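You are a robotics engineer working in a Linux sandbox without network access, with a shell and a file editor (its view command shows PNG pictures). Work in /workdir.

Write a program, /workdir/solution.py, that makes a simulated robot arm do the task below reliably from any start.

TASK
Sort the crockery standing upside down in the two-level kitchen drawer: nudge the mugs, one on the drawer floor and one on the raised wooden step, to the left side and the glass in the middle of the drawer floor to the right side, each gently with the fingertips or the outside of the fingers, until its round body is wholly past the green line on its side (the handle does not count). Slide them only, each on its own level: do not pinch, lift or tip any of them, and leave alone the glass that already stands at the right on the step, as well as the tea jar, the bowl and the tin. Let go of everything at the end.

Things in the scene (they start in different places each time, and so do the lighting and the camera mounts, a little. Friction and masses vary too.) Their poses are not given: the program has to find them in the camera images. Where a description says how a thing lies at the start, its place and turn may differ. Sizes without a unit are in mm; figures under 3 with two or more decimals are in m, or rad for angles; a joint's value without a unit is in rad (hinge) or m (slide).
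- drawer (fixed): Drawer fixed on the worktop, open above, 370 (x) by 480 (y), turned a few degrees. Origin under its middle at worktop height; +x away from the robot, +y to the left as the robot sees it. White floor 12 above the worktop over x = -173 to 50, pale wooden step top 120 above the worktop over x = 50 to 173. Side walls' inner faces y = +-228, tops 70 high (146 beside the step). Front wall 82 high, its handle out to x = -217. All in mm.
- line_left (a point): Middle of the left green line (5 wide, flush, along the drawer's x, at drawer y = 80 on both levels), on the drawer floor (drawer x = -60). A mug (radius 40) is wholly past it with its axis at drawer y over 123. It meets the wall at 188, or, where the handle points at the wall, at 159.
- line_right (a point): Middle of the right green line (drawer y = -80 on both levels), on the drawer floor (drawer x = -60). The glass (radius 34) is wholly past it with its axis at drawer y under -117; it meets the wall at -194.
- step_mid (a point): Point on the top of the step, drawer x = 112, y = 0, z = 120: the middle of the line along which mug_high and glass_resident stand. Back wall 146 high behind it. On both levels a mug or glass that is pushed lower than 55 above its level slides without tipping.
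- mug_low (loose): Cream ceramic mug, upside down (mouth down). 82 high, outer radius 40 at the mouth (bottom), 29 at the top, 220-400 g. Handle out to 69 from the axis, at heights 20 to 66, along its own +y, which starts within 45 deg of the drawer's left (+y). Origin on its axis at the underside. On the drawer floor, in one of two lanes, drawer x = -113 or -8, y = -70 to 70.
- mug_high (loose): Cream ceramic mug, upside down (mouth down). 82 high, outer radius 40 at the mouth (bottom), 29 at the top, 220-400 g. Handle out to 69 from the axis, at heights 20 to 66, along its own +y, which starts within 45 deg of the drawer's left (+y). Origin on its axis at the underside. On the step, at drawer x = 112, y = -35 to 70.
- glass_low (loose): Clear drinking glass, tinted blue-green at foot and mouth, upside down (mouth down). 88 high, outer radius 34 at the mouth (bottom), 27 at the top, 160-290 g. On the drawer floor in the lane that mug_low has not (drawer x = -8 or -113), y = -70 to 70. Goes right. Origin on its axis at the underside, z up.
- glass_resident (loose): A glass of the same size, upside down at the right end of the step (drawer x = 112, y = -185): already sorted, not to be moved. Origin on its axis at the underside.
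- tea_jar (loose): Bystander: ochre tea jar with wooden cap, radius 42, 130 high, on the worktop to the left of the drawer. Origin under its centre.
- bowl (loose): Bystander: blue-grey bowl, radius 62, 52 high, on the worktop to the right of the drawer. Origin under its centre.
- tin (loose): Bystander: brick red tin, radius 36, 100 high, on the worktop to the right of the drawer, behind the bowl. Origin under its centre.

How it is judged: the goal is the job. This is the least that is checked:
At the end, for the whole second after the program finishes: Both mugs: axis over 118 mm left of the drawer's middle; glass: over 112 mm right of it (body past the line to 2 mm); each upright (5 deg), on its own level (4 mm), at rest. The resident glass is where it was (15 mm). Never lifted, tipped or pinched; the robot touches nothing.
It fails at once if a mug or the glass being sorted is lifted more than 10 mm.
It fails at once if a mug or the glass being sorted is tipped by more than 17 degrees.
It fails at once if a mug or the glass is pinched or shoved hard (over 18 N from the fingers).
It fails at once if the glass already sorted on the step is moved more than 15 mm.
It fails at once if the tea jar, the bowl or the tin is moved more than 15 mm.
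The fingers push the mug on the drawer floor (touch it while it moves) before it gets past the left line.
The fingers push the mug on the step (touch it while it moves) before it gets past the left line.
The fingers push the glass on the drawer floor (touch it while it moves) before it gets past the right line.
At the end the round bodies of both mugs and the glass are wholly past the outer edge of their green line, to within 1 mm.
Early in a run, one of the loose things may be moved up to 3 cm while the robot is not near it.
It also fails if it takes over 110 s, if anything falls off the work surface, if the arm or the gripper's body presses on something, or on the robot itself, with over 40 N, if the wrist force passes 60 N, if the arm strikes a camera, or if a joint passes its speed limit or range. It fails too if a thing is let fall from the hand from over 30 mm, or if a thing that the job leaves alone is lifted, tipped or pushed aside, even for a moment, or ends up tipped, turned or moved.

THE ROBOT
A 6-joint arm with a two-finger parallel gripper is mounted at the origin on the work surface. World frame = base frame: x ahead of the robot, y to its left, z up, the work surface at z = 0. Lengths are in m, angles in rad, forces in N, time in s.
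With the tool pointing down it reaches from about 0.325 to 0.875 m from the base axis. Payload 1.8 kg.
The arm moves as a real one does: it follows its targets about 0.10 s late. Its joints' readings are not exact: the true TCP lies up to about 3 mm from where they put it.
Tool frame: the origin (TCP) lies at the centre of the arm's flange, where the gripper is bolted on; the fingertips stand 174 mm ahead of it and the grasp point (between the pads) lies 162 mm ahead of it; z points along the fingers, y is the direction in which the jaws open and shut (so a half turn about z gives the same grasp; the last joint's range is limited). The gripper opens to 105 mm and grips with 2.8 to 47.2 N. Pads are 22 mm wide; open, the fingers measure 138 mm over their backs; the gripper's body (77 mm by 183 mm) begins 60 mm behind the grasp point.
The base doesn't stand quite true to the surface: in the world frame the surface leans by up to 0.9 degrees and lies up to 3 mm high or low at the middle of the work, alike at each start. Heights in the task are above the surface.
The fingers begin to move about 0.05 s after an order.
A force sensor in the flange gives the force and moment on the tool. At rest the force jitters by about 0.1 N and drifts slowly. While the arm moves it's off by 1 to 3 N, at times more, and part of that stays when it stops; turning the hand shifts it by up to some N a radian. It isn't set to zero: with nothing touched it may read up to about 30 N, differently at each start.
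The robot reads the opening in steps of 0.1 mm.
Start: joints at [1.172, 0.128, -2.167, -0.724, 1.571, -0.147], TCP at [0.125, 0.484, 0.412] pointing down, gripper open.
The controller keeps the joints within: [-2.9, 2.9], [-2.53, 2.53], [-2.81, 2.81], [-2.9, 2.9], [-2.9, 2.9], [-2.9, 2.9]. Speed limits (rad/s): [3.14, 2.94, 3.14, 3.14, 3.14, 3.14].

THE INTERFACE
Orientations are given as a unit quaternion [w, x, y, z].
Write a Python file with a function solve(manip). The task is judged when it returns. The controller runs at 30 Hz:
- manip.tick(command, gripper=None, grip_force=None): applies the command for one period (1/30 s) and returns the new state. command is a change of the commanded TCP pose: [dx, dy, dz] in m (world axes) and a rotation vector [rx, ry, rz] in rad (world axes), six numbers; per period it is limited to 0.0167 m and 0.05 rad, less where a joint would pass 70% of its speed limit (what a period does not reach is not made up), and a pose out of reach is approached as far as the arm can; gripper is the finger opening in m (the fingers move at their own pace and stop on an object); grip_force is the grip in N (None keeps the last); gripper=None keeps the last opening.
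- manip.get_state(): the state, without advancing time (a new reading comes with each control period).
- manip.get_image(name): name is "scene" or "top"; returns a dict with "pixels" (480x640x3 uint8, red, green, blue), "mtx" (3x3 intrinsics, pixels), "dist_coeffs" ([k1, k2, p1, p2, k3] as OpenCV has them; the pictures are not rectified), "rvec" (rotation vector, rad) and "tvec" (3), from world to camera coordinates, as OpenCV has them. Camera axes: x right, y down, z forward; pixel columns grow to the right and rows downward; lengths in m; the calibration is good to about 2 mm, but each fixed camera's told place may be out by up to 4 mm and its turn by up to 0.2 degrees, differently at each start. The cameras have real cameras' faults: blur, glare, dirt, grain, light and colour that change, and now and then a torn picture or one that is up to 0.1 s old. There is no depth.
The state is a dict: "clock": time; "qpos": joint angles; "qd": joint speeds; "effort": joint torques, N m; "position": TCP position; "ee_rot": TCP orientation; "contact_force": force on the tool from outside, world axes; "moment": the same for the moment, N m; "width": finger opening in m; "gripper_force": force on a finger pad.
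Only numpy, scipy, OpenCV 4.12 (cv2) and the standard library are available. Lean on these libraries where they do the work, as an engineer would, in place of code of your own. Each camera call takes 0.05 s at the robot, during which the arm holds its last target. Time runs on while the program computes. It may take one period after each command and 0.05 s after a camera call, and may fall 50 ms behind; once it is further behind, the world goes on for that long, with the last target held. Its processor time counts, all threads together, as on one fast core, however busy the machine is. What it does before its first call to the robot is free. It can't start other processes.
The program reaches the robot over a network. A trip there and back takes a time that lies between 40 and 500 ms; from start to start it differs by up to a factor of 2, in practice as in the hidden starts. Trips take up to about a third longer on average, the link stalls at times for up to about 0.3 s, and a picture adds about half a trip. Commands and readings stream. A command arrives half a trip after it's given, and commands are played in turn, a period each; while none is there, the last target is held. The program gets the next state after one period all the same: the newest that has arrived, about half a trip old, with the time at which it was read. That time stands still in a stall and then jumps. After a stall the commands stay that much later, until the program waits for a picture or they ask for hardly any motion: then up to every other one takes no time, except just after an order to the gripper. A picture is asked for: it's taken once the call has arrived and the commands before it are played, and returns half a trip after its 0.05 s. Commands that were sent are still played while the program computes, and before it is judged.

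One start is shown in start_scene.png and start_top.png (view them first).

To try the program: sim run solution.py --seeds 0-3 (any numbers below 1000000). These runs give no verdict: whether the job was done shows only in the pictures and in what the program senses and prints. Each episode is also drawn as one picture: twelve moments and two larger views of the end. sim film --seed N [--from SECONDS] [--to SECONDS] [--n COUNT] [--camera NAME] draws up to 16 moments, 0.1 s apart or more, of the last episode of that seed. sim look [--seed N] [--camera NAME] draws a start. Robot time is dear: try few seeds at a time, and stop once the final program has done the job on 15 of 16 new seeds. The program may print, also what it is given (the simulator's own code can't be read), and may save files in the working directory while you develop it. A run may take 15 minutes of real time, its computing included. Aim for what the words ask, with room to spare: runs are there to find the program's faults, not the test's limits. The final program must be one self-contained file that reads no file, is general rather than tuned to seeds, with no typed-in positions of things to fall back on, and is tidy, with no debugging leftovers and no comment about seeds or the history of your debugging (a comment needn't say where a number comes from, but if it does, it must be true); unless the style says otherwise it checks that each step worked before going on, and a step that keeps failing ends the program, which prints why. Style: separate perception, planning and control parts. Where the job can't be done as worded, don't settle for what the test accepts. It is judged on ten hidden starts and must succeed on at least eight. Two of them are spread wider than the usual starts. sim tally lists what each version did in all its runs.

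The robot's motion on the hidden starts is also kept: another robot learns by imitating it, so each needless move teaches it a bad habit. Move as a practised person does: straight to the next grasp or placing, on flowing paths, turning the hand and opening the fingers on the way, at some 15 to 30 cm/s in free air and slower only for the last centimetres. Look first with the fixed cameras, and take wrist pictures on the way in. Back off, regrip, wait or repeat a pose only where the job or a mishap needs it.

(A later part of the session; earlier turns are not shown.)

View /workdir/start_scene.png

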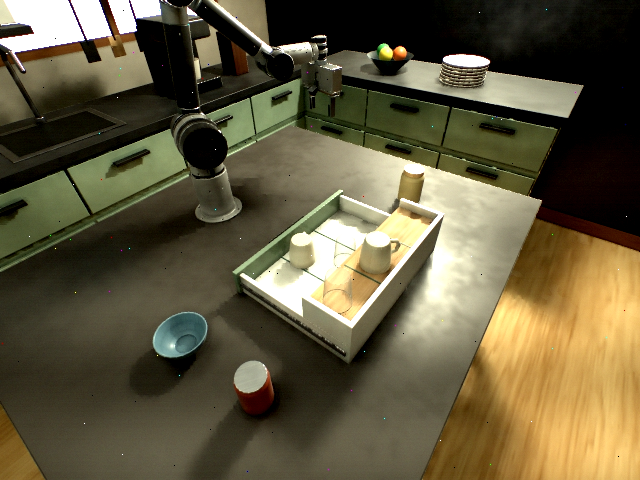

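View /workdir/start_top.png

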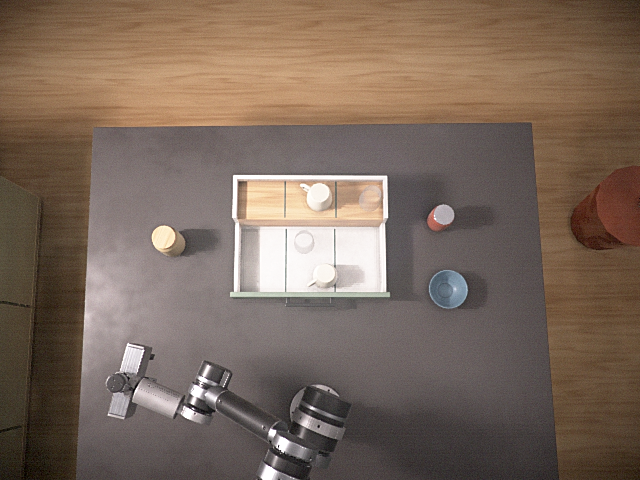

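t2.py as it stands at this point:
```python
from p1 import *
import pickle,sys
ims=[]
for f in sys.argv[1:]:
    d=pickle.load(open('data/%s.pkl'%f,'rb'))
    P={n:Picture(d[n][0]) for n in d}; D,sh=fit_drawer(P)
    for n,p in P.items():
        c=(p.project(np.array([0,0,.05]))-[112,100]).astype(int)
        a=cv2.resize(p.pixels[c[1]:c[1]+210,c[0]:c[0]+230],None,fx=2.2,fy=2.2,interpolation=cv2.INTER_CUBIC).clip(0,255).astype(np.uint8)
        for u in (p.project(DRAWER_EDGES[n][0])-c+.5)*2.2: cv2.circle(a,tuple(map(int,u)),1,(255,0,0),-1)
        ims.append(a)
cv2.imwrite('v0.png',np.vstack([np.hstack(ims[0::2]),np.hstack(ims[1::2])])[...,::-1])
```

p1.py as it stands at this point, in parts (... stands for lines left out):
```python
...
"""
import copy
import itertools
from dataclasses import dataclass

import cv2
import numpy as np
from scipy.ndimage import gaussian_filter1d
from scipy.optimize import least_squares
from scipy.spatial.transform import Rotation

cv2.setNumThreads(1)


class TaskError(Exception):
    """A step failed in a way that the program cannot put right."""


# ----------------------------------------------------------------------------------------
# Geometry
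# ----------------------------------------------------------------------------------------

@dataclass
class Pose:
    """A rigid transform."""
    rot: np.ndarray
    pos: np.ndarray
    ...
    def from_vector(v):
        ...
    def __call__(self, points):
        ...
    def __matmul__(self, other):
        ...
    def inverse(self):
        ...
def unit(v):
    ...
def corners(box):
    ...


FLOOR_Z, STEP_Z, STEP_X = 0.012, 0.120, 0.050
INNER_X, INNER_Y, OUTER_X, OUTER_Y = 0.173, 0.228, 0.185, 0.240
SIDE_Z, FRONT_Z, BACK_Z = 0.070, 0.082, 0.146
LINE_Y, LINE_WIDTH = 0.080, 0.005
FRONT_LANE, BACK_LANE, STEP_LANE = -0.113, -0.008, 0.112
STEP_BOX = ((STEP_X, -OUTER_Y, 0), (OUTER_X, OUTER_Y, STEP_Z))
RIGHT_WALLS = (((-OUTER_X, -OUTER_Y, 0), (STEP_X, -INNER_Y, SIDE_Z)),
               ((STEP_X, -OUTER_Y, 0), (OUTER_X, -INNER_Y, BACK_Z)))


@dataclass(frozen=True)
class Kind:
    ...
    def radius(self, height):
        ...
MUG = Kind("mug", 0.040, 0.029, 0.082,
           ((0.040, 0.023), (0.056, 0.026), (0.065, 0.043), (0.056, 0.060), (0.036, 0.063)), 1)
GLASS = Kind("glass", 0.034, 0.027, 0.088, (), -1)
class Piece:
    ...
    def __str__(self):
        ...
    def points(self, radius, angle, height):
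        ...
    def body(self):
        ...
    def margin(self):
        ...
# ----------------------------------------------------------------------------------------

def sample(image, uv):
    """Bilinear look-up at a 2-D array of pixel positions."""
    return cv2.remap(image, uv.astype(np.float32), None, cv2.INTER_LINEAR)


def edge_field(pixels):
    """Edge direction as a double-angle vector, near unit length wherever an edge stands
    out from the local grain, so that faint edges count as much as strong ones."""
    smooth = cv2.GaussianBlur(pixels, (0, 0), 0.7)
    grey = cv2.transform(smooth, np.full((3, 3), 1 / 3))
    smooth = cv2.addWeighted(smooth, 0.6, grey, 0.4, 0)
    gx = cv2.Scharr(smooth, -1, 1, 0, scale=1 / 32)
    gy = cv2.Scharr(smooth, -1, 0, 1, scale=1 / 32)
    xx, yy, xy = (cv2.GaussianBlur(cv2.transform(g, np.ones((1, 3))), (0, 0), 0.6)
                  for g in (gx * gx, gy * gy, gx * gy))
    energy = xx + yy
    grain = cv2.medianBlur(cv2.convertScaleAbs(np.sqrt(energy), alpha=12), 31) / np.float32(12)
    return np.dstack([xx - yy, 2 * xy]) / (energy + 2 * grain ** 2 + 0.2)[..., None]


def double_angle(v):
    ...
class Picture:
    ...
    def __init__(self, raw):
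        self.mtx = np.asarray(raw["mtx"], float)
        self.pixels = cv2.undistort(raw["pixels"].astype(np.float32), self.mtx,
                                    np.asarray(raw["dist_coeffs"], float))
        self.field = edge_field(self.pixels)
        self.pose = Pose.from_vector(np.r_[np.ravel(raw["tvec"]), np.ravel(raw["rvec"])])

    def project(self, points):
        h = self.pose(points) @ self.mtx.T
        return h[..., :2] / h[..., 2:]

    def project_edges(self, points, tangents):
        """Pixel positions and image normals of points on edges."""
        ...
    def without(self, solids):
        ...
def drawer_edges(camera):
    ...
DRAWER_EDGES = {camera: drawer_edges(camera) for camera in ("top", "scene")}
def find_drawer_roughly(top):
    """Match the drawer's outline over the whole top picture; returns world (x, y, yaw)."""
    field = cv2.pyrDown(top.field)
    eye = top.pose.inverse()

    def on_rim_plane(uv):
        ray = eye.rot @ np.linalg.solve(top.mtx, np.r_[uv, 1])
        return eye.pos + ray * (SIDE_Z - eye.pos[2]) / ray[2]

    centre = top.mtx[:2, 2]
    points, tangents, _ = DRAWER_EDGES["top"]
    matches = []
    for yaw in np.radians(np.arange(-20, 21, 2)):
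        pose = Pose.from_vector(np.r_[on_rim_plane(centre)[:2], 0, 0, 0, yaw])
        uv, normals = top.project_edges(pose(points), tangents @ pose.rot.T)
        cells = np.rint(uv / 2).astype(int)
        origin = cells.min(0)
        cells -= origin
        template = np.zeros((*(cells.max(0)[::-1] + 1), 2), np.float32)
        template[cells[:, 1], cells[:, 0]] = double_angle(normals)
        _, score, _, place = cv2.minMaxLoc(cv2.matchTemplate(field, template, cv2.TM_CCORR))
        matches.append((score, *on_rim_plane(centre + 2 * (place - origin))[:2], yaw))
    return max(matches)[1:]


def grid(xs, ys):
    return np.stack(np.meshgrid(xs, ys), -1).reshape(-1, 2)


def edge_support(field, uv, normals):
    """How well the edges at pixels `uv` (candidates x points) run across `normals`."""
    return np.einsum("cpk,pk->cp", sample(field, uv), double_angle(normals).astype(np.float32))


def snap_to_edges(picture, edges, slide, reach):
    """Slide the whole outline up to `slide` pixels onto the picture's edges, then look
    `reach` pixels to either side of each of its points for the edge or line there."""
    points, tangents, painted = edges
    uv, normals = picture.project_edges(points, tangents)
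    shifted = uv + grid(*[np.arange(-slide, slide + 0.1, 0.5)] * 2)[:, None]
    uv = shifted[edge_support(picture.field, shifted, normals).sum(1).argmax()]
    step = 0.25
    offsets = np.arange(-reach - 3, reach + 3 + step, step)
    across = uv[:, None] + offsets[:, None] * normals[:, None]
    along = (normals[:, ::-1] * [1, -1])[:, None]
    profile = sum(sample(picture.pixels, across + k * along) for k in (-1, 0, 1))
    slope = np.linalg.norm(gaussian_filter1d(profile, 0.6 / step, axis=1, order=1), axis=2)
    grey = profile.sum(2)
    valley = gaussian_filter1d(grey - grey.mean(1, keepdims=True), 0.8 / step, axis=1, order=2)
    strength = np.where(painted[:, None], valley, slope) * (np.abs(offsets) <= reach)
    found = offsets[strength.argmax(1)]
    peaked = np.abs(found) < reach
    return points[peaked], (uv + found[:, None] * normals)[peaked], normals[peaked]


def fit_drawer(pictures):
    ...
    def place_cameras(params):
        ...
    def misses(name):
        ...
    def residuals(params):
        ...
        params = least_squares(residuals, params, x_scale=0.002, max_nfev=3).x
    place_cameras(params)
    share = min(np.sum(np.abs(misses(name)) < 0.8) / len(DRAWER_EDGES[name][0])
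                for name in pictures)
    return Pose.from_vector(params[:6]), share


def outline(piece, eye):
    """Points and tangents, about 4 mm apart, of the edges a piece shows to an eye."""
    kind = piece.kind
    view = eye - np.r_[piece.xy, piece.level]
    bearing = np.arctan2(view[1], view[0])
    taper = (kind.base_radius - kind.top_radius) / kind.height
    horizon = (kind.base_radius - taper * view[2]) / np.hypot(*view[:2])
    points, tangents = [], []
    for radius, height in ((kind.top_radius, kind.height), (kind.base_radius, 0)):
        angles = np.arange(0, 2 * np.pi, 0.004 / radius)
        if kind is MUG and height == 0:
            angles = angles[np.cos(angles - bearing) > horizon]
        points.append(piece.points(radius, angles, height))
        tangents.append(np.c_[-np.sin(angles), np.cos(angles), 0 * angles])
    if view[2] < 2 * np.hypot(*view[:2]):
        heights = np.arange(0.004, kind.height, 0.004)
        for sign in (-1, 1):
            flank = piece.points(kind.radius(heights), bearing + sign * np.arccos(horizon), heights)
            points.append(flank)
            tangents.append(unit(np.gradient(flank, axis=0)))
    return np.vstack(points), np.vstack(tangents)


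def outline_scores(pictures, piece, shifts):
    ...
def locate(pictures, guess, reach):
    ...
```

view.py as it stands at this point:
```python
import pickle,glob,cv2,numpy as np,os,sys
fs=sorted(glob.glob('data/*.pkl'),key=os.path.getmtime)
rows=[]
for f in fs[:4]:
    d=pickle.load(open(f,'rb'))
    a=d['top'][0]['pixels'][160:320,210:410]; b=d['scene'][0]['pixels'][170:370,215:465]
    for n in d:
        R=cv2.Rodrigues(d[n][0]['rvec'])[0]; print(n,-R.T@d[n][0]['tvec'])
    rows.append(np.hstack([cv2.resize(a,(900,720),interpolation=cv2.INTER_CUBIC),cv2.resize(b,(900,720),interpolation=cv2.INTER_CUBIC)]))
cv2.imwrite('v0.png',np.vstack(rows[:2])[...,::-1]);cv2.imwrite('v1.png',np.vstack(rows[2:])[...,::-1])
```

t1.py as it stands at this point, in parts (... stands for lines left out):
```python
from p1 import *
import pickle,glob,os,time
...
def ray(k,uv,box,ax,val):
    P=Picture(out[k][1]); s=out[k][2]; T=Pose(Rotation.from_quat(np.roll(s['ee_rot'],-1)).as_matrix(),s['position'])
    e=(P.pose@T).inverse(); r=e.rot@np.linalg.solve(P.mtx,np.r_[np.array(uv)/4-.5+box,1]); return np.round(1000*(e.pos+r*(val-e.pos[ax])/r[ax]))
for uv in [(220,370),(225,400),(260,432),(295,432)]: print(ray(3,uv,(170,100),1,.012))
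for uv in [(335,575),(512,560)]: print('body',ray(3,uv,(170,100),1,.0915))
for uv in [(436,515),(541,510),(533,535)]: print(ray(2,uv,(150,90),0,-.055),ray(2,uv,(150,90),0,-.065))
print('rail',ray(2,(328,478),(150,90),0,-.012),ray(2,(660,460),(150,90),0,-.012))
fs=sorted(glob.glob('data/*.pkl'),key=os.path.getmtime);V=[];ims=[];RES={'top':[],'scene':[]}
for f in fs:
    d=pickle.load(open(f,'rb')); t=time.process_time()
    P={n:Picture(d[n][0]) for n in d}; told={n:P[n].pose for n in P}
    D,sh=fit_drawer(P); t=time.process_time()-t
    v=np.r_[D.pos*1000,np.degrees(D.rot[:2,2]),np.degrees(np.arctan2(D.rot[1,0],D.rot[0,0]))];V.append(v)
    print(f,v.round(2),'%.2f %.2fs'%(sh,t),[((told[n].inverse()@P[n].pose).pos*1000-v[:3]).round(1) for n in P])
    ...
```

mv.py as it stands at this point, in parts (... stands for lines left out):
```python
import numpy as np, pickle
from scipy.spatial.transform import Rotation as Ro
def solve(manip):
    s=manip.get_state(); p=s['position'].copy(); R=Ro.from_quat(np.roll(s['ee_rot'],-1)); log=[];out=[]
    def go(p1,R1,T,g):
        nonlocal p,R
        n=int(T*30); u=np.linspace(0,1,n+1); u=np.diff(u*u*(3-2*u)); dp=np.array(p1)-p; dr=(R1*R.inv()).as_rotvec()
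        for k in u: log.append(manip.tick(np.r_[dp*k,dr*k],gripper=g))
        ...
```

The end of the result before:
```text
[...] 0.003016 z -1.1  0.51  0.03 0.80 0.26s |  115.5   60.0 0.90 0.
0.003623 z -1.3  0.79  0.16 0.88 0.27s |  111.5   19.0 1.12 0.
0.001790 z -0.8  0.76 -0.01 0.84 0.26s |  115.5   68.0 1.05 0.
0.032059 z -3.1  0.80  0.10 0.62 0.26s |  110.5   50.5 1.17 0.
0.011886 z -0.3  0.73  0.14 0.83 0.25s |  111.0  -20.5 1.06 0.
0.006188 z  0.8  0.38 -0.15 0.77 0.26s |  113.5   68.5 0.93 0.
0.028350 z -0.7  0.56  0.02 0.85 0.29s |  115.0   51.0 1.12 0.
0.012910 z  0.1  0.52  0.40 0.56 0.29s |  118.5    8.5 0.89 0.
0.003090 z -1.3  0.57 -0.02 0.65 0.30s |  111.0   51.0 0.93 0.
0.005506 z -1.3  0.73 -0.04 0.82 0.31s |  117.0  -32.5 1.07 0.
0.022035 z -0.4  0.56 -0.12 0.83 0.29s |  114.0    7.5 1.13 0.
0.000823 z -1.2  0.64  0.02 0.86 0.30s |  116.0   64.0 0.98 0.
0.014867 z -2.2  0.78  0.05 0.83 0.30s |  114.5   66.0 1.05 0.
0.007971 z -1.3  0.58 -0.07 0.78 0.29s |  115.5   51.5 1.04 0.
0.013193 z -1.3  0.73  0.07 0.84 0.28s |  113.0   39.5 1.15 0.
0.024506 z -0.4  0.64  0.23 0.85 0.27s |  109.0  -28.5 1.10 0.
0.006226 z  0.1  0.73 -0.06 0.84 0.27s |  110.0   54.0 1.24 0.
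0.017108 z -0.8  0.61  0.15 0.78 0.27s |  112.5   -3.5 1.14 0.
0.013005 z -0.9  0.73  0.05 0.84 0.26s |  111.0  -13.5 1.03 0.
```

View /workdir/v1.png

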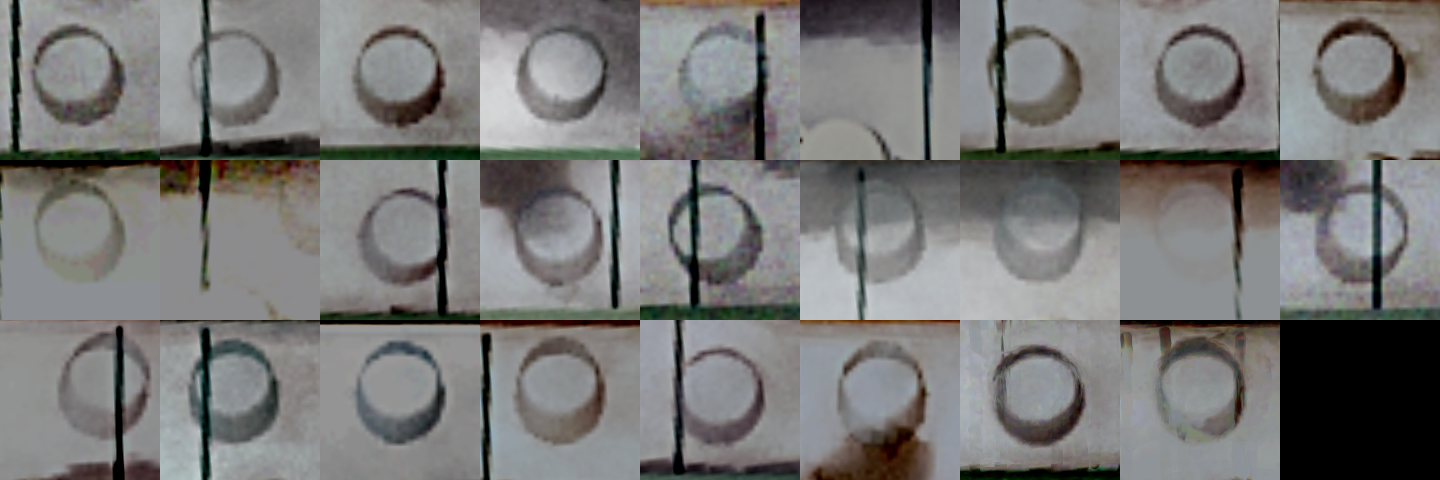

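```bash
cd /workdir; python3 - <<'E'
s=open('p1.py').read()
# ---- geometry
a=s.index('STEP_BOX ='); b=s.index('# ----------------------------------------------------------------------------------------\n# Perception')
s=s[:a]+'''RESIDENT_XY = (0.112, -0.185)
STEP_AND_WALLS = (((STEP_X, -OUTER_Y, 0), (OUTER_X, OUTER_Y, STEP_Z)),
                  ((-OUTER_X, -OUTER_Y, 0), (-INNER_X, OUTER_Y, FRONT_Z)),
                  ((INNER_X, -OUTER_Y, 0), (OUTER_X, OUTER_Y, BACK_Z)),
                  ((-OUTER_X, -OUTER_Y, 0), (STEP_X, -INNER_Y, SIDE_Z)),
                  ((STEP_X, -OUTER_Y, 0), (OUTER_X, -INNER_Y, BACK_Z)),
                  ((-OUTER_X, INNER_Y, 0), (STEP_X, OUTER_Y, SIDE_Z)),
                  ((STEP_X, INNER_Y, 0), (OUTER_X, OUTER_Y, BACK_Z)))

# The hand's frame has the tool's axes and lies midway between the fingertips.
HAND_IN_TOOL = Pose(np.eye(3), np.array([0, 0, 0.174]))
FINGER_GAP, FINGER_WIDTH, FINGER_THICKNESS = 0.026, 0.022, 0.0165
FINGER_SPAN = FINGER_GAP + 2 * FINGER_THICKNESS
FINGERS = ((-FINGER_WIDTH / 2, -FINGER_SPAN / 2, -0.072), (FINGER_WIDTH / 2, FINGER_SPAN / 2, 0))
HOUSING = ((-0.026, -0.0915, -0.174), (0.026, 0.0915, -0.072))
BRACKET = ((-0.058, -0.016, -0.120), (0, 0.016, -0.072))
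HAND = (FINGERS, HOUSING, BRACKET)

# Wrist link, wrist joint and forearm about the flange: x away from the base, z up.
ARM = (((-0.250, -0.035, 0), (0.030, 0.030, 0.090)),
       ((-0.260, -0.140, 0), (-0.165, 0.010, 0.100)),
       ((-0.500, -0.105, 0), (-0.240, -0.035, 0.300)))


@dataclass(frozen=True)
class Kind:
    """The shape of a kind of crockery, upside down, and where its axis is to end up."""
    name: str
    base_radius: float
    top_radius: float
    height: float
    handle_reach: float
    goal_y: float

    @property
    def side(self):
        return np.sign(self.goal_y)

    def radius(self, height):
        return np.interp(height, [0, self.height], [self.base_radius, self.top_radius])


MUG = Kind("mug", 0.040, 0.029, 0.082, handle_reach=0.069, goal_y=0.141)
GLASS = Kind("glass", 0.034, 0.027, 0.088, handle_reach=0, goal_y=-0.142)


@dataclass(eq=False)
class Piece:
    """A mug or glass that stands at `xy` and belongs to a lane."""
    kind: Kind
    lane: float
    xy: np.ndarray

    def __str__(self):
        return f"{self.kind.name} on the {'step' if self.lane == STEP_LANE else 'floor'}"

    @property
    def level(self):
        return STEP_Z if self.lane == STEP_LANE else FLOOR_Z

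    def at(self, xy):
        return Piece(self.kind, self.lane, np.asarray(xy))

    def points(self, radius, angle, height):
        """Points given in cylinder coordinates about the piece's axis."""
        radius, angle, height = np.broadcast_arrays(radius, angle, height)
        local = np.stack([radius * np.cos(angle), radius * np.sin(angle), height], -1)
        return local.reshape(-1, 3) + np.r_[self.xy, self.level]

    def body(self):
        heights = np.linspace(0, self.kind.height, 10)[:, None]
        return self.points(self.kind.radius(heights), np.arange(32) * np.pi / 16, heights)

    def envelope(self):
        """The body, and the handle in each of the leftward directions it may have."""
        if not self.kind.handle_reach:
            return self.body()
        fan = np.meshgrid(np.linspace(self.kind.base_radius, self.kind.handle_reach, 4),
                          np.radians(np.linspace(35, 145, 12)), [0.020, 0.043, 0.066])
        return np.vstack([self.body(), self.points(*fan)])

    def margin(self):
        """How far the round body is past the outer edge of its line."""
        return self.kind.side * self.xy[1] - self.kind.base_radius - LINE_Y - LINE_WIDTH / 2


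'''+s[b:]
# ---- edge fields
s=s.replace('''def edge_field(pixels):
    """Edge direction as a double-angle vector, near unit length wherever an edge stands
    out from the local grain, so that faint edges count as much as strong ones."""''','''def edge_field(pixels):
    """Per pixel, the edge normal as a double-angle vector and the direction of brightening.

    Both are near unit length wherever an edge stands out from the local grain, so that
    faint edges count as much as strong ones."""''')
s=s.replace('''    return np.dstack([xx - yy, 2 * xy]) / (energy + 2 * grain ** 2 + 0.2)[..., None]
''','''    scale = energy + 2 * grain ** 2 + 0.2
    brightening = [cv2.transform(g, np.ones((1, 3))) / np.sqrt(3 * scale) for g in (gx, gy)]
    return cv2.merge([(xx - yy) / scale, 2 * xy / scale, *brightening])
''').replace('cv2.pyrDown(top.field)','cv2.pyrDown(top.field[..., :2])')
a=s.index('def edge_support'); b=s.index('def snap_to_edges')
s=s[:a]+'''def edge_support(field, uv, normals, polarity=0):
    """Sum, for each row of pixels in `uv`, how well the edges there run across `normals`.

    `polarity` is positive where the picture should brighten along the normal."""
    expected = np.c_[double_angle(normals), np.reshape(polarity, (-1, 1)) * normals]
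    return sample(field, uv).reshape(len(uv), -1) @ expected.ravel().astype(np.float32)


'''+s[b:]
s=s.replace('shifted, normals).sum(1).argmax()','shifted, normals).argmax()')
s=s.replace('''    def project(self, points):''','''    @property
    def eye(self):
        return self.pose.inverse().pos

    def project(self, points):''')
s=s[:s.index('def outline(')]+'''def outline(piece, picture):
    """Points about 4 mm apart on the edges a piece shows, their image normals and polarity."""
    kind = piece.kind
    view = picture.eye - np.r_[piece.xy, piece.level]
    bearing = np.arctan2(view[1], view[0])
    overhead = view[2] > 2 * np.hypot(*view[:2])
    taper = (kind.base_radius - kind.top_radius) / kind.height
    horizon = (kind.base_radius - taper * view[2]) / np.hypot(*view[:2])
    rims = ((kind.top_radius, kind.height), (kind.base_radius, 0))
    parts = []
    for (radius, height), (other_radius, other_height) in (rims, rims[::-1]):
        angles = np.arange(0, 2 * np.pi, 0.004 / radius)
        if kind is MUG and height == 0:
            angles = angles[np.cos(angles - bearing) > horizon]
        rim = piece.points(radius, angles, height)
        polarity = np.zeros(len(rim))
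        if kind is GLASS and overhead:
            # The wall shows as a dark band between the two rims.
            rays = rim - picture.eye
            through = rim + rays * (other_height - height) / rays[:, 2:]
            beyond = np.linalg.norm(through[:, :2] - piece.xy, axis=1) - other_radius
            polarity = np.sign(beyond)
            rim = piece.points(radius - 0.002 * (beyond < 0), angles, height)
        parts.append(np.c_[rim, np.sin(angles), -np.cos(angles), 0 * angles, polarity])
    if not overhead:
        heights = np.arange(0.004, kind.height, 0.004)
        for sign in (-1, 1):
            flank = piece.points(kind.radius(heights), bearing + sign * np.arccos(horizon), heights)
            parts.append(np.c_[flank, unit(np.gradient(flank, axis=0)), 0 * heights])
    rows = np.vstack(parts)
    return rows[:, :3], picture.project_edges(rows[:, :3], rows[:, 3:6])[1], rows[:, 6]


def outline_scores(pictures, piece, shifts):
    """Edge support for the piece, summed over the pictures, at each shift of its place."""
    total = 0
    for picture in pictures:
        points, normals, polarity = outline(piece, picture)
        uv = picture.project(points + np.pad(shifts, ((0, 0), (0, 1)))[:, None])
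        total = total + edge_support(picture.field, uv, normals, polarity)
    return total


def uncluttered(picture, piece, others):
    """The picture without the lines, the other mugs and the drawer parts before a piece."""
    solids = [other.body() for other in others if other.kind is MUG and other.lane != piece.lane
              and other.level >= piece.level]
    if piece.level == FLOOR_Z:
        solids += [np.array([(-INNER_X, y, FLOOR_Z), (STEP_X, y, FLOOR_Z)])
                   for y in (-LINE_Y, LINE_Y)]
        solids += [corners(box) for box in STEP_AND_WALLS
                   if box[0][0] >= STEP_X or box[1][1] <= -INNER_Y]
    return picture.without(solids)


@dataclass
class Sighting:
    """The best place for a piece, its score, and the lead over the best other place."""
    piece: Piece
    score: float
    lead: float

    @property
    def sure(self):
        return self.lead > max(8, 0.2 * self.score)


def locate(pictures, guess, reach, others):
    """Search the pictures for a piece within `reach` (x, y) of a guess."""
    pictures = [uncluttered(picture, guess, others) for picture in pictures]
    shifts = grid(*(np.arange(-r, r + 1e-6, 0.0025) for r in reach))
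    coarse = outline_scores(pictures, guess, shifts)
    best = shifts[coarse.argmax()]
    rival = coarse[np.linalg.norm(shifts - best, axis=1) > 0.015].max()
    piece = guess.at(guess.xy + best)
    shifts = grid(*[np.linspace(-0.004, 0.004, 17)] * 2)
    fine = outline_scores(pictures, piece, shifts)
    return Sighting(piece.at(piece.xy + shifts[fine.argmax()]), fine.max(), fine.max() - rival)


def find_pieces(pictures):
    """Sightings of the three pieces to sort, deciding which floor lane holds the mug."""
    def search(kind, lane, *seen):
        return locate(pictures, Piece(kind, lane, np.array([lane, 0])), (0.035, 0.115),
                      [sighting.piece for sighting in seen])

    high = search(MUG, STEP_LANE)
    layouts = []
    for mug_lane, glass_lane in itertools.permutations((FRONT_LANE, BACK_LANE)):
        mug = search(MUG, mug_lane, high)
        layouts.append([high, mug, search(GLASS, glass_lane, high, mug)])
    return max(layouts, key=lambda layout: sum(sighting.score for sighting in layout))
'''
open('p2.py','w').write(s)
E
cat > t4.py <<'E'
import sys,importlib,builtins
S=importlib.import_module(sys.argv[1]); globals().update({k:v for k,v in vars(S).items() if k[0]!='_'})
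import pickle,glob,os,time
def mx(*a,**k):
    global L
    if 'key' in k: L=sorted(map(k['key'],a[0]))
    return builtins.max(*a,**k)
S.max=mx
for f in sorted(glob.glob('data/*.pkl'),key=os.path.getmtime):
  d=pickle.load(open(f,'rb'))
  for k in range(min(2,len(d['top']))):
    t=time.process_time()
    P={'top':Picture(d['top'][k]),'scene':Picture(d['scene'][0])}
    D,sh=fit_drawer(P); r=find_pieces(list(P.values())); t=time.process_time()-t
    print(f[5:13],'%.2f %.2fs'%(sh,t),*['| %6.1f %6.1f %3.0f %3.0f%s'%(*(x.piece.xy*1e3),x.score,x.lead,' ' if x.sure else '?') for x in r],'layout lead %.0f'%(L[1]-L[0]))
E
export OMP_NUM_THREADS=1 OPENBLAS_NUM_THREADS=1; python3 t4.py p2
```

```text
0.020911 0.85 0.32s |  113.5   10.5 114  59  |  -10.5   22.0  62  38  | -112.0   31.5 167 128  layout lead 106
0.020911 0.85 0.28s |  113.0   10.5 114  59  |  -10.5   22.0  62  37  | -112.0   31.5 167 129  layout lead 106
0.009825 0.69 0.27s |  109.0   42.0  98  47  |   -8.5   60.5  65  44  | -110.0   57.0 105  67  layout lead 43
0.009825 0.69 0.26s |  109.0   41.5  98  47  |   -8.5   60.5  65  43  | -110.0   57.5 104  63  layout lead 42
0.001139 0.83 0.27s |  113.0   42.0 115  54  |   -8.5  -53.0  60  22  | -115.0  -10.0 164 130  layout lead 97
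0.001139 0.84 0.27s |  113.0   42.0 115  53  |   -8.5  -53.0  59  22  | -115.0  -10.0 163 130  layout lead 96
0.012416 0.84 0.26s |  114.5   -3.0 113  78  |   -6.0  -68.0  87  56  | -114.0  -11.0 150 120  layout lead 132
0.012416 0.84 0.27s |  114.5   -3.0 113  78  |   -6.0  -68.5  88  56  | -114.0  -11.0 151 117  layout lead 133
0.023402 0.81 0.27s |  116.0   51.0 114  65  | -109.5   18.0 135  87  |   -7.5  -51.5  82  53  layout lead 101
0.023402 0.81 0.28s |  116.0   51.0 113  64  | -109.5   18.0 134  84  |   -7.5  -52.0  80  54  layout lead 98
0.003016 0.80 0.27s |  115.5   60.0  90  51  | -116.0  -16.5  92  53  |  -12.5   68.5  54  33  layout lead 52
0.003016 0.79 0.27s |  115.5   60.0  90  51  | -116.0  -16.5  92  53  |  -12.5   68.5  54  33  layout lead 52
0.003623 0.88 0.26s |  111.5   19.0 112  44  |   -8.0   -4.0  69  35  | -113.5   51.0 139 103  layout lead 81
0.003623 0.88 0.27s |  111.5   19.0 112  44  |   -8.0   -4.0  69  34  | -113.5   51.0 139 103  layout lead 81
0.001790 0.84 0.27s |  115.5   68.0 105  56  |   -7.0    5.5  72  39  | -111.5  -17.5 187 135  layout lead 129
0.001790 0.84 0.28s |  115.5   68.0 105  56  |   -7.0    5.5  71  39  | -111.5  -17.5 187 136  layout lead 128
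0.032059 0.62 0.28s |  110.5   50.5 117  62  | -111.0  -16.5 106  60  |  -10.5   -3.0 149 123  layout lead 113
0.032059 0.62 0.27s |  110.5   50.5 116  60  | -111.0  -16.5 107  63  |  -10.5   -3.0 151 125  layout lead 114
0.011886 0.83 0.27s |  111.0  -20.5 106  53  | -116.0   58.5  88  31  |   -6.0   16.5 124 100  layout lead 87
0.011886 0.76 0.28s |  111.0  -21.0  94  43  | -115.5   58.5  72  35  |   -6.0   15.0  15   3? layout lead 9
0.006188 0.77 0.29s |  113.5   68.5  93  55  | -111.5   57.5  58  22  |  -13.5  -10.0  70  45  layout lead 40
0.006188 0.76 0.29s |  113.5   68.0  93  53  | -111.5   57.5  57  23  |  -14.0  -10.5  73  49  layout lead 44
0.028350 0.85 0.27s |  115.0   51.0 112  69  |   -9.5   65.5  62  33  | -112.5  -49.0 155 110  layout lead 73
0.028350 0.85 0.27s |  115.0   51.0 112  68  |   -9.5   65.5  62  34  | -112.5  -49.0 155 108  layout lead 72
0.012910 0.56 0.28s |  118.5    8.5  89  39  |   -1.0   52.5  55  27  | -113.0  -37.0 106  67  layout lead 88
0.012910 0.56 0.28s |  118.5    8.5  88  38  |   -1.5   52.5  55  27  | -113.0  -37.0 106  66  layout lead 86
0.003090 0.65 0.27s |  111.0   51.0  93  50  |   -6.5   69.0  55  28  | -115.5   62.0 120  92  layout lead 83
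0.003090 0.64 0.28s |  111.0   51.0  92  47  |   -6.5   69.0  55  27  | -116.0   62.0 118  90  layout lead 80
0.005506 0.82 0.27s |  117.0  -32.5 107  62  | -112.5  -50.0  82  42  |  -10.0   66.0  97  68  layout lead 74
0.005506 0.84 0.28s |  117.0  -32.5 107  62  | -112.5  -50.0  82  42  |  -10.0   66.0  96  67  layout lead 74
0.022035 0.83 0.28s |  114.0    7.5 113  69  | -113.0    6.0  94  56  |  -10.5    9.0  99  69  layout lead 58
0.022035 0.83 0.27s |  114.0    7.5 111  69  | -113.0    6.0  92  56  |  -10.0    9.0  99  68  layout lead 57
0.000823 0.86 0.27s |  116.0   64.0  98  51  | -109.5    9.0  81  36  |  -10.0  -51.0  43  21  layout lead 34
0.000823 0.87 0.28s |  116.0   64.0  98  50  | -109.5    9.0  81  35  |  -10.5  -51.0  43  22  layout lead 32
0.014867 0.83 0.29s |  114.5   66.0 105  67  |  -10.0   43.0  70  43  | -112.5  -67.0 138 104  layout lead 105
0.014867 0.81 0.28s |  114.5   66.0 105  66  |  -10.0   43.0  70  45  | -112.5  -67.0 139 107  layout lead 107
0.007971 0.78 0.27s |  115.5   51.5 104  52  | -114.0  -17.5 114  52  |   -6.0  -68.0  97  75  layout lead 73
0.007971 0.78 0.28s |  115.5   51.5 104  53  | -114.0  -17.5 113  51  |   -6.0  -68.0  96  73  layout lead 72
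0.013193 0.84 0.28s |  113.0   39.5 115  67  | -114.5   30.0 105  53  |   -9.5   57.0 106  85  layout lead 77
0.013193 0.83 0.28s |  113.0   39.5 116  69  | -114.0   29.5 105  54  |   -9.5   57.0 106  85  layout lead 77
0.024506 0.85 0.28s |  109.0  -28.5 110  60  | -111.5  -61.5 104  58  |   -8.0   -7.0 170 129  layout lead 110
0.024506 0.84 0.27s |  109.0  -28.0 115  65  | -111.5  -62.0  99  53  |   -7.0   -7.0 175 127  layout lead 114
0.006226 0.84 0.27s |  110.0   54.0 124  57  | -114.0   67.0  92  49  |   -5.5   24.0 157 118  layout lead 104
0.006226 0.83 0.27s |  110.0   54.0 124  57  | -114.0   67.0  92  50  |   -5.5   24.0 157 119  layout lead 104
0.017108 0.78 0.28s |  112.5   -3.5 114  68  |   -7.5   -4.5  88  52  | -111.0   48.0 155 111  layout lead 99
0.017108 0.77 0.28s |  112.5   -3.5 114  68  |   -8.0   -4.5  88  51  | -111.0   48.0 155 112  layout lead 99
0.013005 0.84 0.29s |  111.0  -13.5 103  52  | -112.5   67.0 117  74  |  -11.5    7.5 108  79  layout lead 97
0.013005 0.85 0.27s |  111.0  -13.0 101  50  | -112.5   67.0 118  76  |  -11.0    7.5 108  78  layout lead 95
```

```bash
cd /workdir; cp p2.py solution.py; cat >> solution.py <<'E'


def tool_pose(state):
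    return Pose(Rotation.from_quat(np.roll(state["ee_rot"], -1)).as_matrix(),
                np.array(state["position"], float))


def robot_solids(state):
    """World corner points of the parts of the robot that can hide a piece."""
    tool = tool_pose(state)
    up = -tool.rot[:, 2]
    outward = unit(np.cross([-np.sin(state["qpos"][0]), np.cos(state["qpos"][0]), 0], up))
    arm = Pose(np.c_[outward, np.cross(up, outward), up], tool.pos)
    hand = tool @ HAND_IN_TOOL
    return [hand(corners(box)) for box in HAND] + [arm(corners(box)) for box in ARM]


class Eyes:
    """Keeps track of the drawer and the pieces with the two fixed cameras."""
    SURVEY_TRIES = 15
    MIN_EDGE_SHARE = 0.4

    def __init__(self, manip):
        self.manip = manip
        self.drawer = None
        self.camera_poses = {}
        self.pieces = []

    def survey(self):
        """Find the drawer and the pieces, while the arm is out of the way."""
        for _ in range(self.SURVEY_TRIES):
            pictures = {name: Picture(self.manip.get_image(name)) for name in ("scene", "top")}
            self.drawer, share = fit_drawer(pictures)
            missing = ["drawer"]
            if share < self.MIN_EDGE_SHARE:
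                continue
            sightings = find_pieces(pictures.values())
            missing = [str(sighting.piece) for sighting in sightings if not sighting.sure]
            if not missing:
                self.camera_poses = {name: picture.pose for name, picture in pictures.items()}
                self.pieces = [sighting.piece for sighting in sightings]
                return
        raise TaskError(f"cannot make out the {' or the '.join(missing)}")

    def picture(self, name):
        picture = Picture(self.manip.get_image(name))
        picture.pose = self.camera_poses[name]
        return picture.without(map(self.drawer.inverse(), robot_solids(self.manip.get_state())))

    def refresh(self, wanted):
        """Update the places of these pieces; returns those that could not be made out."""
        pictures, unseen = [], list(wanted)
        for name in ("top", "scene"):
            pictures.append(self.picture(name))
            for piece in list(unseen):
                sighting = locate(pictures, piece, (0.035, 0.035), self.pieces)
                if not sighting.sure and name == "scene":
                    sighting = locate(pictures, piece.at([piece.lane, 0]), (0.035, 0.195),
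                                      self.pieces)
                if sighting.sure:
                    piece.xy = sighting.piece.xy
                    unseen.remove(piece)
            if not unseen:
                break
        return unseen


# ----------------------------------------------------------------------------------------
# Planning
# ----------------------------------------------------------------------------------------

FREE_SPEED, DESCENT_SPEED, PUSH_SPEED, TOUCH_SPEED = 0.29, 0.17, 0.11, 0.04
PUSH_HEIGHT = 0.042         # of the fingertips, above the piece's level
HOVER_HEIGHT = 0.025        # of the fingertips, above the piece's top
RUN_UP = 0.028              # from where the hand starts down to where it meets the piece
MAX_HEADING = np.radians(10)
WANTED_CLEARANCE = 0.015
FINGERS_DOWN = Rotation.from_matrix([[0, 1, 0], [1, 0, 0], [0, 0, -1]])

# Each push is steered to an x that keeps a handle off the walls and leaves the hand room.
GOAL_X = {STEP_LANE: 0.118, FRONT_LANE: -0.111, BACK_LANE: -0.015}

# The back lane comes last: there the hand reaches over both other lanes.
LANE_ORDER = (STEP_LANE, FRONT_LANE, BACK_LANE)


@dataclass
class Path:
    """Closely spaced poses of the hand, each with a speed limit."""
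    points: np.ndarray
    turns: Rotation
    speeds: np.ndarray

    def pose(self, index):
        return Pose(self.turns[index].as_matrix(), self.points[index])


def bezier(*controls, count=60):
    return BPoly(np.array(controls)[:, None], [0, 1])(np.linspace(0, 1, count))


def arc_length(points):
    return np.r_[0, np.cumsum(np.linalg.norm(np.diff(points, axis=0), axis=1))]


def drawer_obstacles():
    """Points along the upper edges of the step and the walls, and on the resident glass."""
    points = [Piece(GLASS, STEP_LANE, np.array(RESIDENT_XY)).body()]
    for box in STEP_AND_WALLS:
        ring = corners(box)[[1, 3, 7, 5, 1]]
        points += [np.linspace(a, b, int(np.linalg.norm(b - a) / 0.012) + 1, endpoint=False)
                   for a, b in zip(ring, ring[1:])]
    return np.vstack(points)


DRAWER_OBSTACLES = drawer_obstacles()


def clearances(path, pieces, stride=4):
    """Distance from the hand to the drawer and the pieces at every `stride`-th pose."""
    obstacles = np.vstack([DRAWER_OBSTACLES] + [piece.envelope() for piece in pieces]).T
    rots = path.turns[::stride].inv().as_matrix()
    local = (rots @ (obstacles - path.points[::stride, :, None])).astype(np.float32)
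    nearest = []
    for low, high in np.array(HAND, np.float32)[..., None]:
        outside = local - np.clip(local, low, high)
        nearest.append(np.sum(outside ** 2, axis=1).min(1))
    return np.sqrt(np.min(nearest, axis=0))


def push_path(piece, tilt):
    """From above and behind the piece, down and on through it to its goal."""
    kind = piece.kind
    ahead = kind.side * (kind.goal_y - piece.xy[1])
    heading = np.clip(np.arctan2(GOAL_X[piece.lane] - piece.xy[0], ahead),
                      -MAX_HEADING, MAX_HEADING)
    forward = np.array([np.sin(heading), kind.side * np.cos(heading), 0])
    behind = FINGER_WIDTH / 2 + np.sqrt(kind.radius(PUSH_HEIGHT) ** 2 - (FINGER_GAP / 2) ** 2)
    touch = np.r_[piece.xy, piece.level + PUSH_HEIGHT] - behind * forward
    foot = touch - RUN_UP * forward
    hover = foot + [0, 0, kind.height + HOVER_HEIGHT - PUSH_HEIGHT]
    along = np.linspace(-0.006, ahead / np.cos(heading), 50)
    descent = bezier(hover, foot, foot, foot, touch + along[0] * forward, count=40)[:-1]
    points = np.vstack([descent, touch + along[:, None] * forward])
    speeds = np.r_[np.full(len(descent), DESCENT_SPEED),
                   np.interp(along, [0.006, 0.030], [TOUCH_SPEED, PUSH_SPEED])]
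    turns = Rotation.from_euler("yz", [[-tilt, -kind.side * heading]] * len(points))
    return Path(points, turns * FINGERS_DOWN, speeds)


def plan_push(piece, pieces):
    """The push that leans the hand toward the robot no more than clearance asks for."""
    others = [other for other in pieces if other is not piece]
    best, best_room = None, 0
    for tilt in np.radians(np.arange(0, 28, 3)):
        path = push_path(piece, tilt)
        room = clearances(path, others, stride=8).min()
        if room > best_room:
            best, best_room = path, room
        if room >= WANTED_CLEARANCE:
            break
    if best is None:
        raise TaskError(f"there is no room for the hand behind the {piece}")
    return best


def plan_transit(start, end, pieces, away):
    """The flattest clear arc between two hand poses, leaving in the direction `away`."""
    slerp = Slerp([0, 1], Rotation.from_matrix([start.rot, end.rot]))
    best, best_room = None, -WANTED_CLEARANCE / 2
    for rise in np.arange(0, 0.13, 0.02):
        crest = max(start.pos[2], end.pos[2]) + rise
        leave = start.pos + 0.025 * away + [0, 0, max(end.pos[2] - start.pos[2], 0) / 2 + rise]
        arrive = np.r_[0.8 * end.pos[:2] + 0.2 * start.pos[:2], (end.pos[2] + crest) / 2]
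        points = bezier(start.pos, leave, np.r_[leave[:2], crest], arrive, end.pos, count=81)
        length = arc_length(points)
        share = length / length[-1]
        path = Path(points, slerp(np.clip(share ** 2 * (3 - 2 * share), 0, 1)),
                    np.full(len(points), FREE_SPEED))
        free = clearances(path, pieces)
        needed = np.minimum.reduce([np.full(len(free), WANTED_CLEARANCE),
                                    free[0] + 0.25 * length[::4],
                                    free[-1] + 0.25 * (length[-1] - length[::4])])
        room = np.min(free - needed)
        if room > best_room:
            best, best_room = path, room
        if room > -0.002:
            break
    if best is None:
        raise TaskError("there is no clear way for the hand")
    return best


def plan_withdrawal(start, pieces, away):
    """Back off from the piece just pushed and rise until the cameras can see it."""
    end = Pose(start.rot, start.pos + 0.05 * away + [0, 0, 0.09])
    return plan_transit(start, end, pieces, away)


def plan_step_aside(start, pieces):
    """Take the hand over the front of the drawer, where it hides nothing."""
    end = Pose(start.rot, np.array([-0.22, 0, max(start.pos[2], 0.18)]))
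    return plan_transit(start, end, pieces, np.zeros(3))


# ----------------------------------------------------------------------------------------
# Control
# ----------------------------------------------------------------------------------------

PERIOD = 1 / 30
ACCELERATION = 0.8
FORCE_LIMIT = 11.0
TRACKING_LIMIT = 0.02


def timed_poses(path):
    """One pose per control period, from rest to rest, within the speed limits."""
    length = arc_length(path.points)
    steps = np.diff(length)
    tangents = np.gradient(path.points, length, axis=0)
    curvature = np.linalg.norm(np.gradient(tangents, length, axis=0), axis=1)
    limits = np.minimum(path.speeds ** 2, ACCELERATION / (curvature + 1e-6))
    limits[[0, -1]] = 0
    speeds = np.sqrt(np.min(limits + 2 * ACCELERATION * np.abs(length - length[:, None]), axis=1))
    times = np.r_[0, np.cumsum(2 * steps / (speeds[1:] + speeds[:-1]))]
    ticks = np.linspace(0, times[-1], int(times[-1] / PERIOD) + 2)[1:]
    travelled = np.clip(CubicHermiteSpline(times, length, speeds)(ticks), 0, length[-1])
    points = CubicHermiteSpline(length, path.points, tangents)(travelled)
    return list(map(Pose, Slerp(length, path.turns)(travelled).as_matrix(), points))


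class Arm:
    """Moves the hand through poses given in the drawer's frame."""

    def __init__(self, manip, drawer):
        self.manip = manip
        self.drawer = drawer
        self.target = tool_pose(manip.get_state())

    @property
    def hand(self):
        return self.drawer.inverse() @ self.target @ HAND_IN_TOOL

    def command(self, hand):
        target = self.drawer @ hand @ HAND_IN_TOOL.inverse()
        turn = Rotation.from_matrix(target.rot @ self.target.rot.T).as_rotvec()
        state = self.manip.tick(np.r_[target.pos - self.target.pos, turn], gripper=FINGER_GAP)
        self.target = target
        return state

    def follow(self, path):
        """Follow a path. On meeting resistance, go back along it and return False."""
        poses = timed_poses(path)
        resting = np.array(self.manip.get_state()["contact_force"])
        for index, pose in enumerate(poses):
            force = self.command(pose)["contact_force"] - resting
            if np.linalg.norm(force) > FORCE_LIMIT:
                for earlier in reversed(poses[:index]):
                    self.command(earlier)
                return False
        return True

    def travel(self, path):
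        if not self.follow(path):
            raise TaskError("the hand met something in what should be free air")

    def check_arrival(self):
        """Make sure that the hand is where it was sent and the fingers are set."""
        for _ in range(45):
            state = self.manip.get_state()
            if (np.linalg.norm(state["position"] - self.target.pos) < TRACKING_LIMIT
                    and abs(state["width"] - FINGER_GAP) < 0.004):
                return
            self.command(self.hand)
        raise TaskError("the hand did not reach its commanded pose")


# ----------------------------------------------------------------------------------------
# The job
# ----------------------------------------------------------------------------------------

MIN_MARGIN = 0.005
MAX_TRIES = 3


def is_sorted(piece):
    return piece.margin() >= MIN_MARGIN


class Job:
    """Pushes the pieces in turn. The look before each push also checks the last one."""

    def __init__(self, manip):
        self.eyes = Eyes(manip)
        self.eyes.survey()
        self.arm = Arm(manip, self.eyes.drawer)
        self.pieces = sorted(self.eyes.pieces, key=lambda piece: LANE_ORDER.index(piece.lane))
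        self.tries = dict.fromkeys(self.pieces, 0)
        self.unchecked = set()
        self.away = np.zeros(3)

    def look(self, *pieces):
        self.unchecked &= set(self.eyes.refresh(self.unchecked | set(pieces)))

    def approach(self, piece):
        """Hover behind the piece, following it if it has been moved; returns the push."""
        push = plan_push(piece, self.pieces)
        for _ in range(MAX_TRIES):
            self.arm.travel(plan_transit(self.arm.hand, push.pose(0), self.pieces, self.away))
            self.away = np.zeros(3)
            expected = np.array([other.xy for other in self.pieces])
            self.look(piece)
            self.arm.check_arrival()
            push = plan_push(piece, self.pieces)
            if np.linalg.norm(push.points[0] - self.arm.hand.pos) < 0.04:
                return push
        raise TaskError(f"the {piece} is never where it was last seen")
E
python3 - <<'E'
s=open('/workdir/solution.py').read()
s=s[:s.index('    def approach(self')]+'''    def push(self, piece):
        """Hover behind the piece, see where it stands now, and slide it to its goal."""
        self.tries[piece] += 1
        if self.tries[piece] > MAX_TRIES:
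            raise TaskError(f"the {piece} is not past its line after {MAX_TRIES} tries")
        hover = plan_push(piece, self.pieces).pose(0)
        if np.linalg.norm(hover.pos - self.arm.hand.pos) > MAX_CORRECTION:
            self.arm.travel(plan_transit(self.arm.hand, hover, self.pieces, self.away))
        self.away = np.zeros(3)
        self.look(piece)
        self.arm.check_arrival()
        if is_sorted(piece):
            return
        path = plan_push(piece, self.pieces)
        if np.linalg.norm(path.points[0] - self.arm.hand.pos) > MAX_CORRECTION:
            self.arm.travel(plan_transit(self.arm.hand, path.pose(0), self.pieces, self.away))
        if self.arm.follow(starting_from(self.arm.hand, path)):
            forward = unit(path.points[-1] - path.points[-2])
            piece.xy = piece.xy + forward[:2] * (piece.kind.goal_y - piece.xy[1]) / forward[1]
            self.away = -forward
        else:
            print(f"Backed off: the push on the {piece} met resistance.")
        self.unchecked.add(piece)

    def inspect(self):
        """Let go, and see where everything stands."""
        if self.away.any():
            self.arm.travel(plan_withdrawal(self.arm.hand, self.pieces, self.away))
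            self.away = np.zeros(3)
        self.look(*self.pieces)
        if self.unchecked:
            self.arm.travel(plan_step_aside(self.arm.hand, self.pieces))
        for _ in range(MAX_TRIES):
            if self.unchecked:
                self.look()
        if self.unchecked:
            names = " or the ".join(map(str, self.unchecked))
            raise TaskError(f"cannot make out the {names} after the push")

    def run(self):
        while waiting := [piece for piece in self.pieces if not is_sorted(piece)]:
            self.push(waiting[0])
            if all(map(is_sorted, self.pieces)):
                self.inspect()
        for piece in self.pieces:
            print(f"The {piece} is {1000 * piece.margin():.0f} mm past its line.")


def solve(manip):
    try:
        Job(manip).run()
    except TaskError as error:
        print(f"Stopped: {error}.")
'''
s=s.replace('''def plan_transit(''','''def starting_from(start, path):
    """The path with its first 4 cm bent so that it begins at a nearby pose."""
    fade = np.clip(1 - arc_length(path.points) / 0.04, 0, 1)[:, None] ** 2
    turn = (Rotation.from_matrix(start.rot) * path.turns[0].inv()).as_rotvec()
    return Path(path.points + fade * (start.pos - path.points[0]),
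                Rotation.from_rotvec(fade * turn) * path.turns, path.speeds)


def plan_transit(''').replace("WANTED_CLEARANCE = 0.015\n","MAX_CORRECTION = 0.015      # that can be made on the way down\nWANTED_CLEARANCE = 0.015\n")
s=s.replace('from scipy.ndimage','from scipy.interpolate import BPoly, CubicHermiteSpline\nfrom scipy.ndimage').replace('import Rotation','import Rotation, Slerp').replace('TRACKING_LIMIT = 0.02','TRACKING_LIMIT = 0.008')
open('/workdir/solution.py','w').write(s)
E
cat > tplan.py <<'E'
from solution import *
import time,sys
rng=np.random.default_rng(0)
for dist in (0,.03):
  R=[];fails=0
  for it in range(120):
    l=rng.permutation([FRONT_LANE,BACK_LANE]); j=lambda:rng.uniform(-.005,.005); y=lambda a,b:np.clip(rng.uniform(a-.02,b+.02),a,b)
    P=[Piece(MUG,STEP_LANE,np.array([.112+j(),y(-.035,.07)])),Piece(MUG,l[0],np.array([l[0]+j(),y(-.07,.07)])),Piece(GLASS,l[1],np.array([l[1]+j(),y(-.07,.07)]))]
    a=rng.uniform(0,6.28); p=P[rng.integers(3)]; p.xy+=dist*np.array([np.cos(a),np.sin(a)]); r=p.kind.base_radius
    p.xy[0]=np.clip(p.xy[0],-.173+r,(.173 if p is P[0] else .05)-r)
    P.sort(key=lambda p:LANE_ORDER.index(p.lane)); desc=[(p.kind.name,(p.xy*1000).round()) for p in P]
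    hand=Pose((Rotation.from_euler('z',-.25)*FINGERS_DOWN).as_matrix(),np.array([-.44,.484+rng.uniform(-.13,.13),.238])); away=np.zeros(3); row=[];T=0
    try:
      for p in P:
        t=time.process_time(); path=plan_push(p,P); tr=plan_transit(hand,path.pose(0),P,away); t=time.process_time()-t
        for q in (tr,path):
            ps=timed_poses(q); T+=len(ps)/30
            w=max(np.linalg.norm(cv2.Rodrigues(b.rot@a.rot.T)[0]) for a,b in zip(ps,ps[1:]))
            if w>.04: print('fast turn',w)
        row+=[np.degrees(np.arccos(min(1,-path.pose(0).rot[2,2]))),1e3*clearances(path,[o for o in P if o is not p],1).min(),1e3*clearances(tr,P,1)[arc_length(tr.points)>.04].min(),1e3*tr.points[:,2].max(),t*1e3]
        f=unit(path.points[-1]-path.points[-2]); p.xy=p.xy+f[:2]*(p.kind.goal_y-p.xy[1])/f[1]; away=-f; hand=path.pose(-1)
      plan_withdrawal(hand,P,away); R.append(row+[T])
    except TaskError as e: print(e,p,desc)
  np.set_printoptions(suppress=True,linewidth=200,precision=0); print('tilt,pushclear,transclear,zmax,ms');print(np.percentile(R,[0,10,50,90,100],axis=0))
E
export OMP_NUM_THREADS=1 OPENBLAS_NUM_THREADS=1; python3 tplan.py; sed -i 's/from p1/from solution/' t2.py; python3 t2.py 0.012910 0.009825
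```

View /workdir/v0.png

```text
tilt,pushclear,transclear,zmax,ms
[[  0.  26.  26. 238.   2.   0.  14.  12. 162.   2.   6.   7.  14. 119.   5.  11.]
 [  0.  26.  26. 238.   2.   0.  16.  15. 162.   2.   6.  11.  15. 119.   5.  12.]
 [  0.  31.  26. 238.   2.   0.  25.  26. 162.   3.   9.  15.  19. 125.   6.  13.]
 [  0.  33.  27. 238.   2.   0.  26.  29. 162.   4.  12.  17.  22. 125.  11.  14.]
 [  0.  35.  28. 238.   4.  21.  32.  29. 189.  10.  12.  18.  23. 127.  11.  14.]]
there is no room for the hand behind the glass on the floor glass on the floor [('mug', array([117.,  55.])), ('glass', array([-139.,   71.])), ('mug', array([-7.,  7.]))]
there is no room for the hand behind the glass on the floor glass on the floor [('mug', array([112.,  43.])), ('glass', array([-135.,  -46.])), ('mug', array([ -6., -53.]))]
there is no room for the hand behind the glass on the floor glass on the floor [('mug', array([114.,  12.])), ('mug', array([-112.,  -70.])), ('glass', array([16., 85.]))]
fast turn 0.04018034658830446
there is no room for the hand behind the mug on the floor mug on the floor [('mug', array([113.,   1.])), ('mug', array([-133.,   67.])), ('glass', array([ -9., -22.]))]
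there is no room for the hand behind the mug on the floor mug on the floor [('mug', array([111.,  30.])), ('mug', array([-133.,   85.])), ('glass', array([-7., 70.]))]
there is no room for the hand behind the glass on the floor glass on the floor [('mug', array([108.,  48.])), ('glass', array([-134.,  -23.])), ('mug', array([-4., 70.]))]
there is no room for the hand behind the glass on the floor glass on the floor [('mug', array([109.,  66.])), ('glass', array([-137.,  -39.])), ('mug', array([-4., 70.]))]
there is no room for the hand behind the glass on the floor glass on the floor [('mug', array([111.,   7.])), ('glass', array([-132.,  -47.])), ('mug', array([-10.,  55.]))]
there is no room for the hand behind the glass on the floor glass on the floor [('mug', array([109., -12.])), ('glass', array([-139.,  -64.])), ('mug', array([ -3., -70.]))]
there is no room for the hand behind the glass on the floor glass on the floor [('mug', array([116.,   3.])), ('glass', array([-110.,  -31.])), ('mug', array([-36., -56.]))]
there is no room for the hand behind the glass on the floor glass on the floor [('mug', array([111., -17.])), ('glass', array([-134.,  -50.])), ('mug', array([ -3., -70.]))]
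there is no room for the hand behind the glass on the floor glass on the floor [('mug', array([108.,  70.])), ('glass', array([-139.,  -15.])), ('mug', array([-13.,  70.]))]
there is no room for the hand behind the mug on the floor mug on the floor [('mug', array([113.,  27.])), ('mug', array([-133.,    9.])), ('glass', array([ -9., -40.]))]
there is no room for the hand behind the glass on the floor glass on the floor [('mug', array([110.,  27.])), ('glass', array([-90., -44.])), ('mug', array([-12., -70.]))]
tilt,pushclear,transclear,zmax,ms
[[  0.   9.  22. 238.   2.   0.   1.  12. 162.   2.   0.   0.   5. 119.   5.  11.]
 [  0.  16.  26. 238.   2.   0.  13.  15. 162.   3.   6.   1.  13. 119.   5.  12.]
 [  0.  31.  26. 238.   2.   0.  24.  26. 162.   3.   9.  14.  18. 125.   8.  13.]
 [  0.  34.  27. 238.   3.  15.  27.  29. 162.   9.  25.  17.  22. 127.  11.  14.]
 [  0.  42.  28. 238.   9.  27.  32.  30. 220.  15.  27.  19.  23. 127.  12.  15.]]
```

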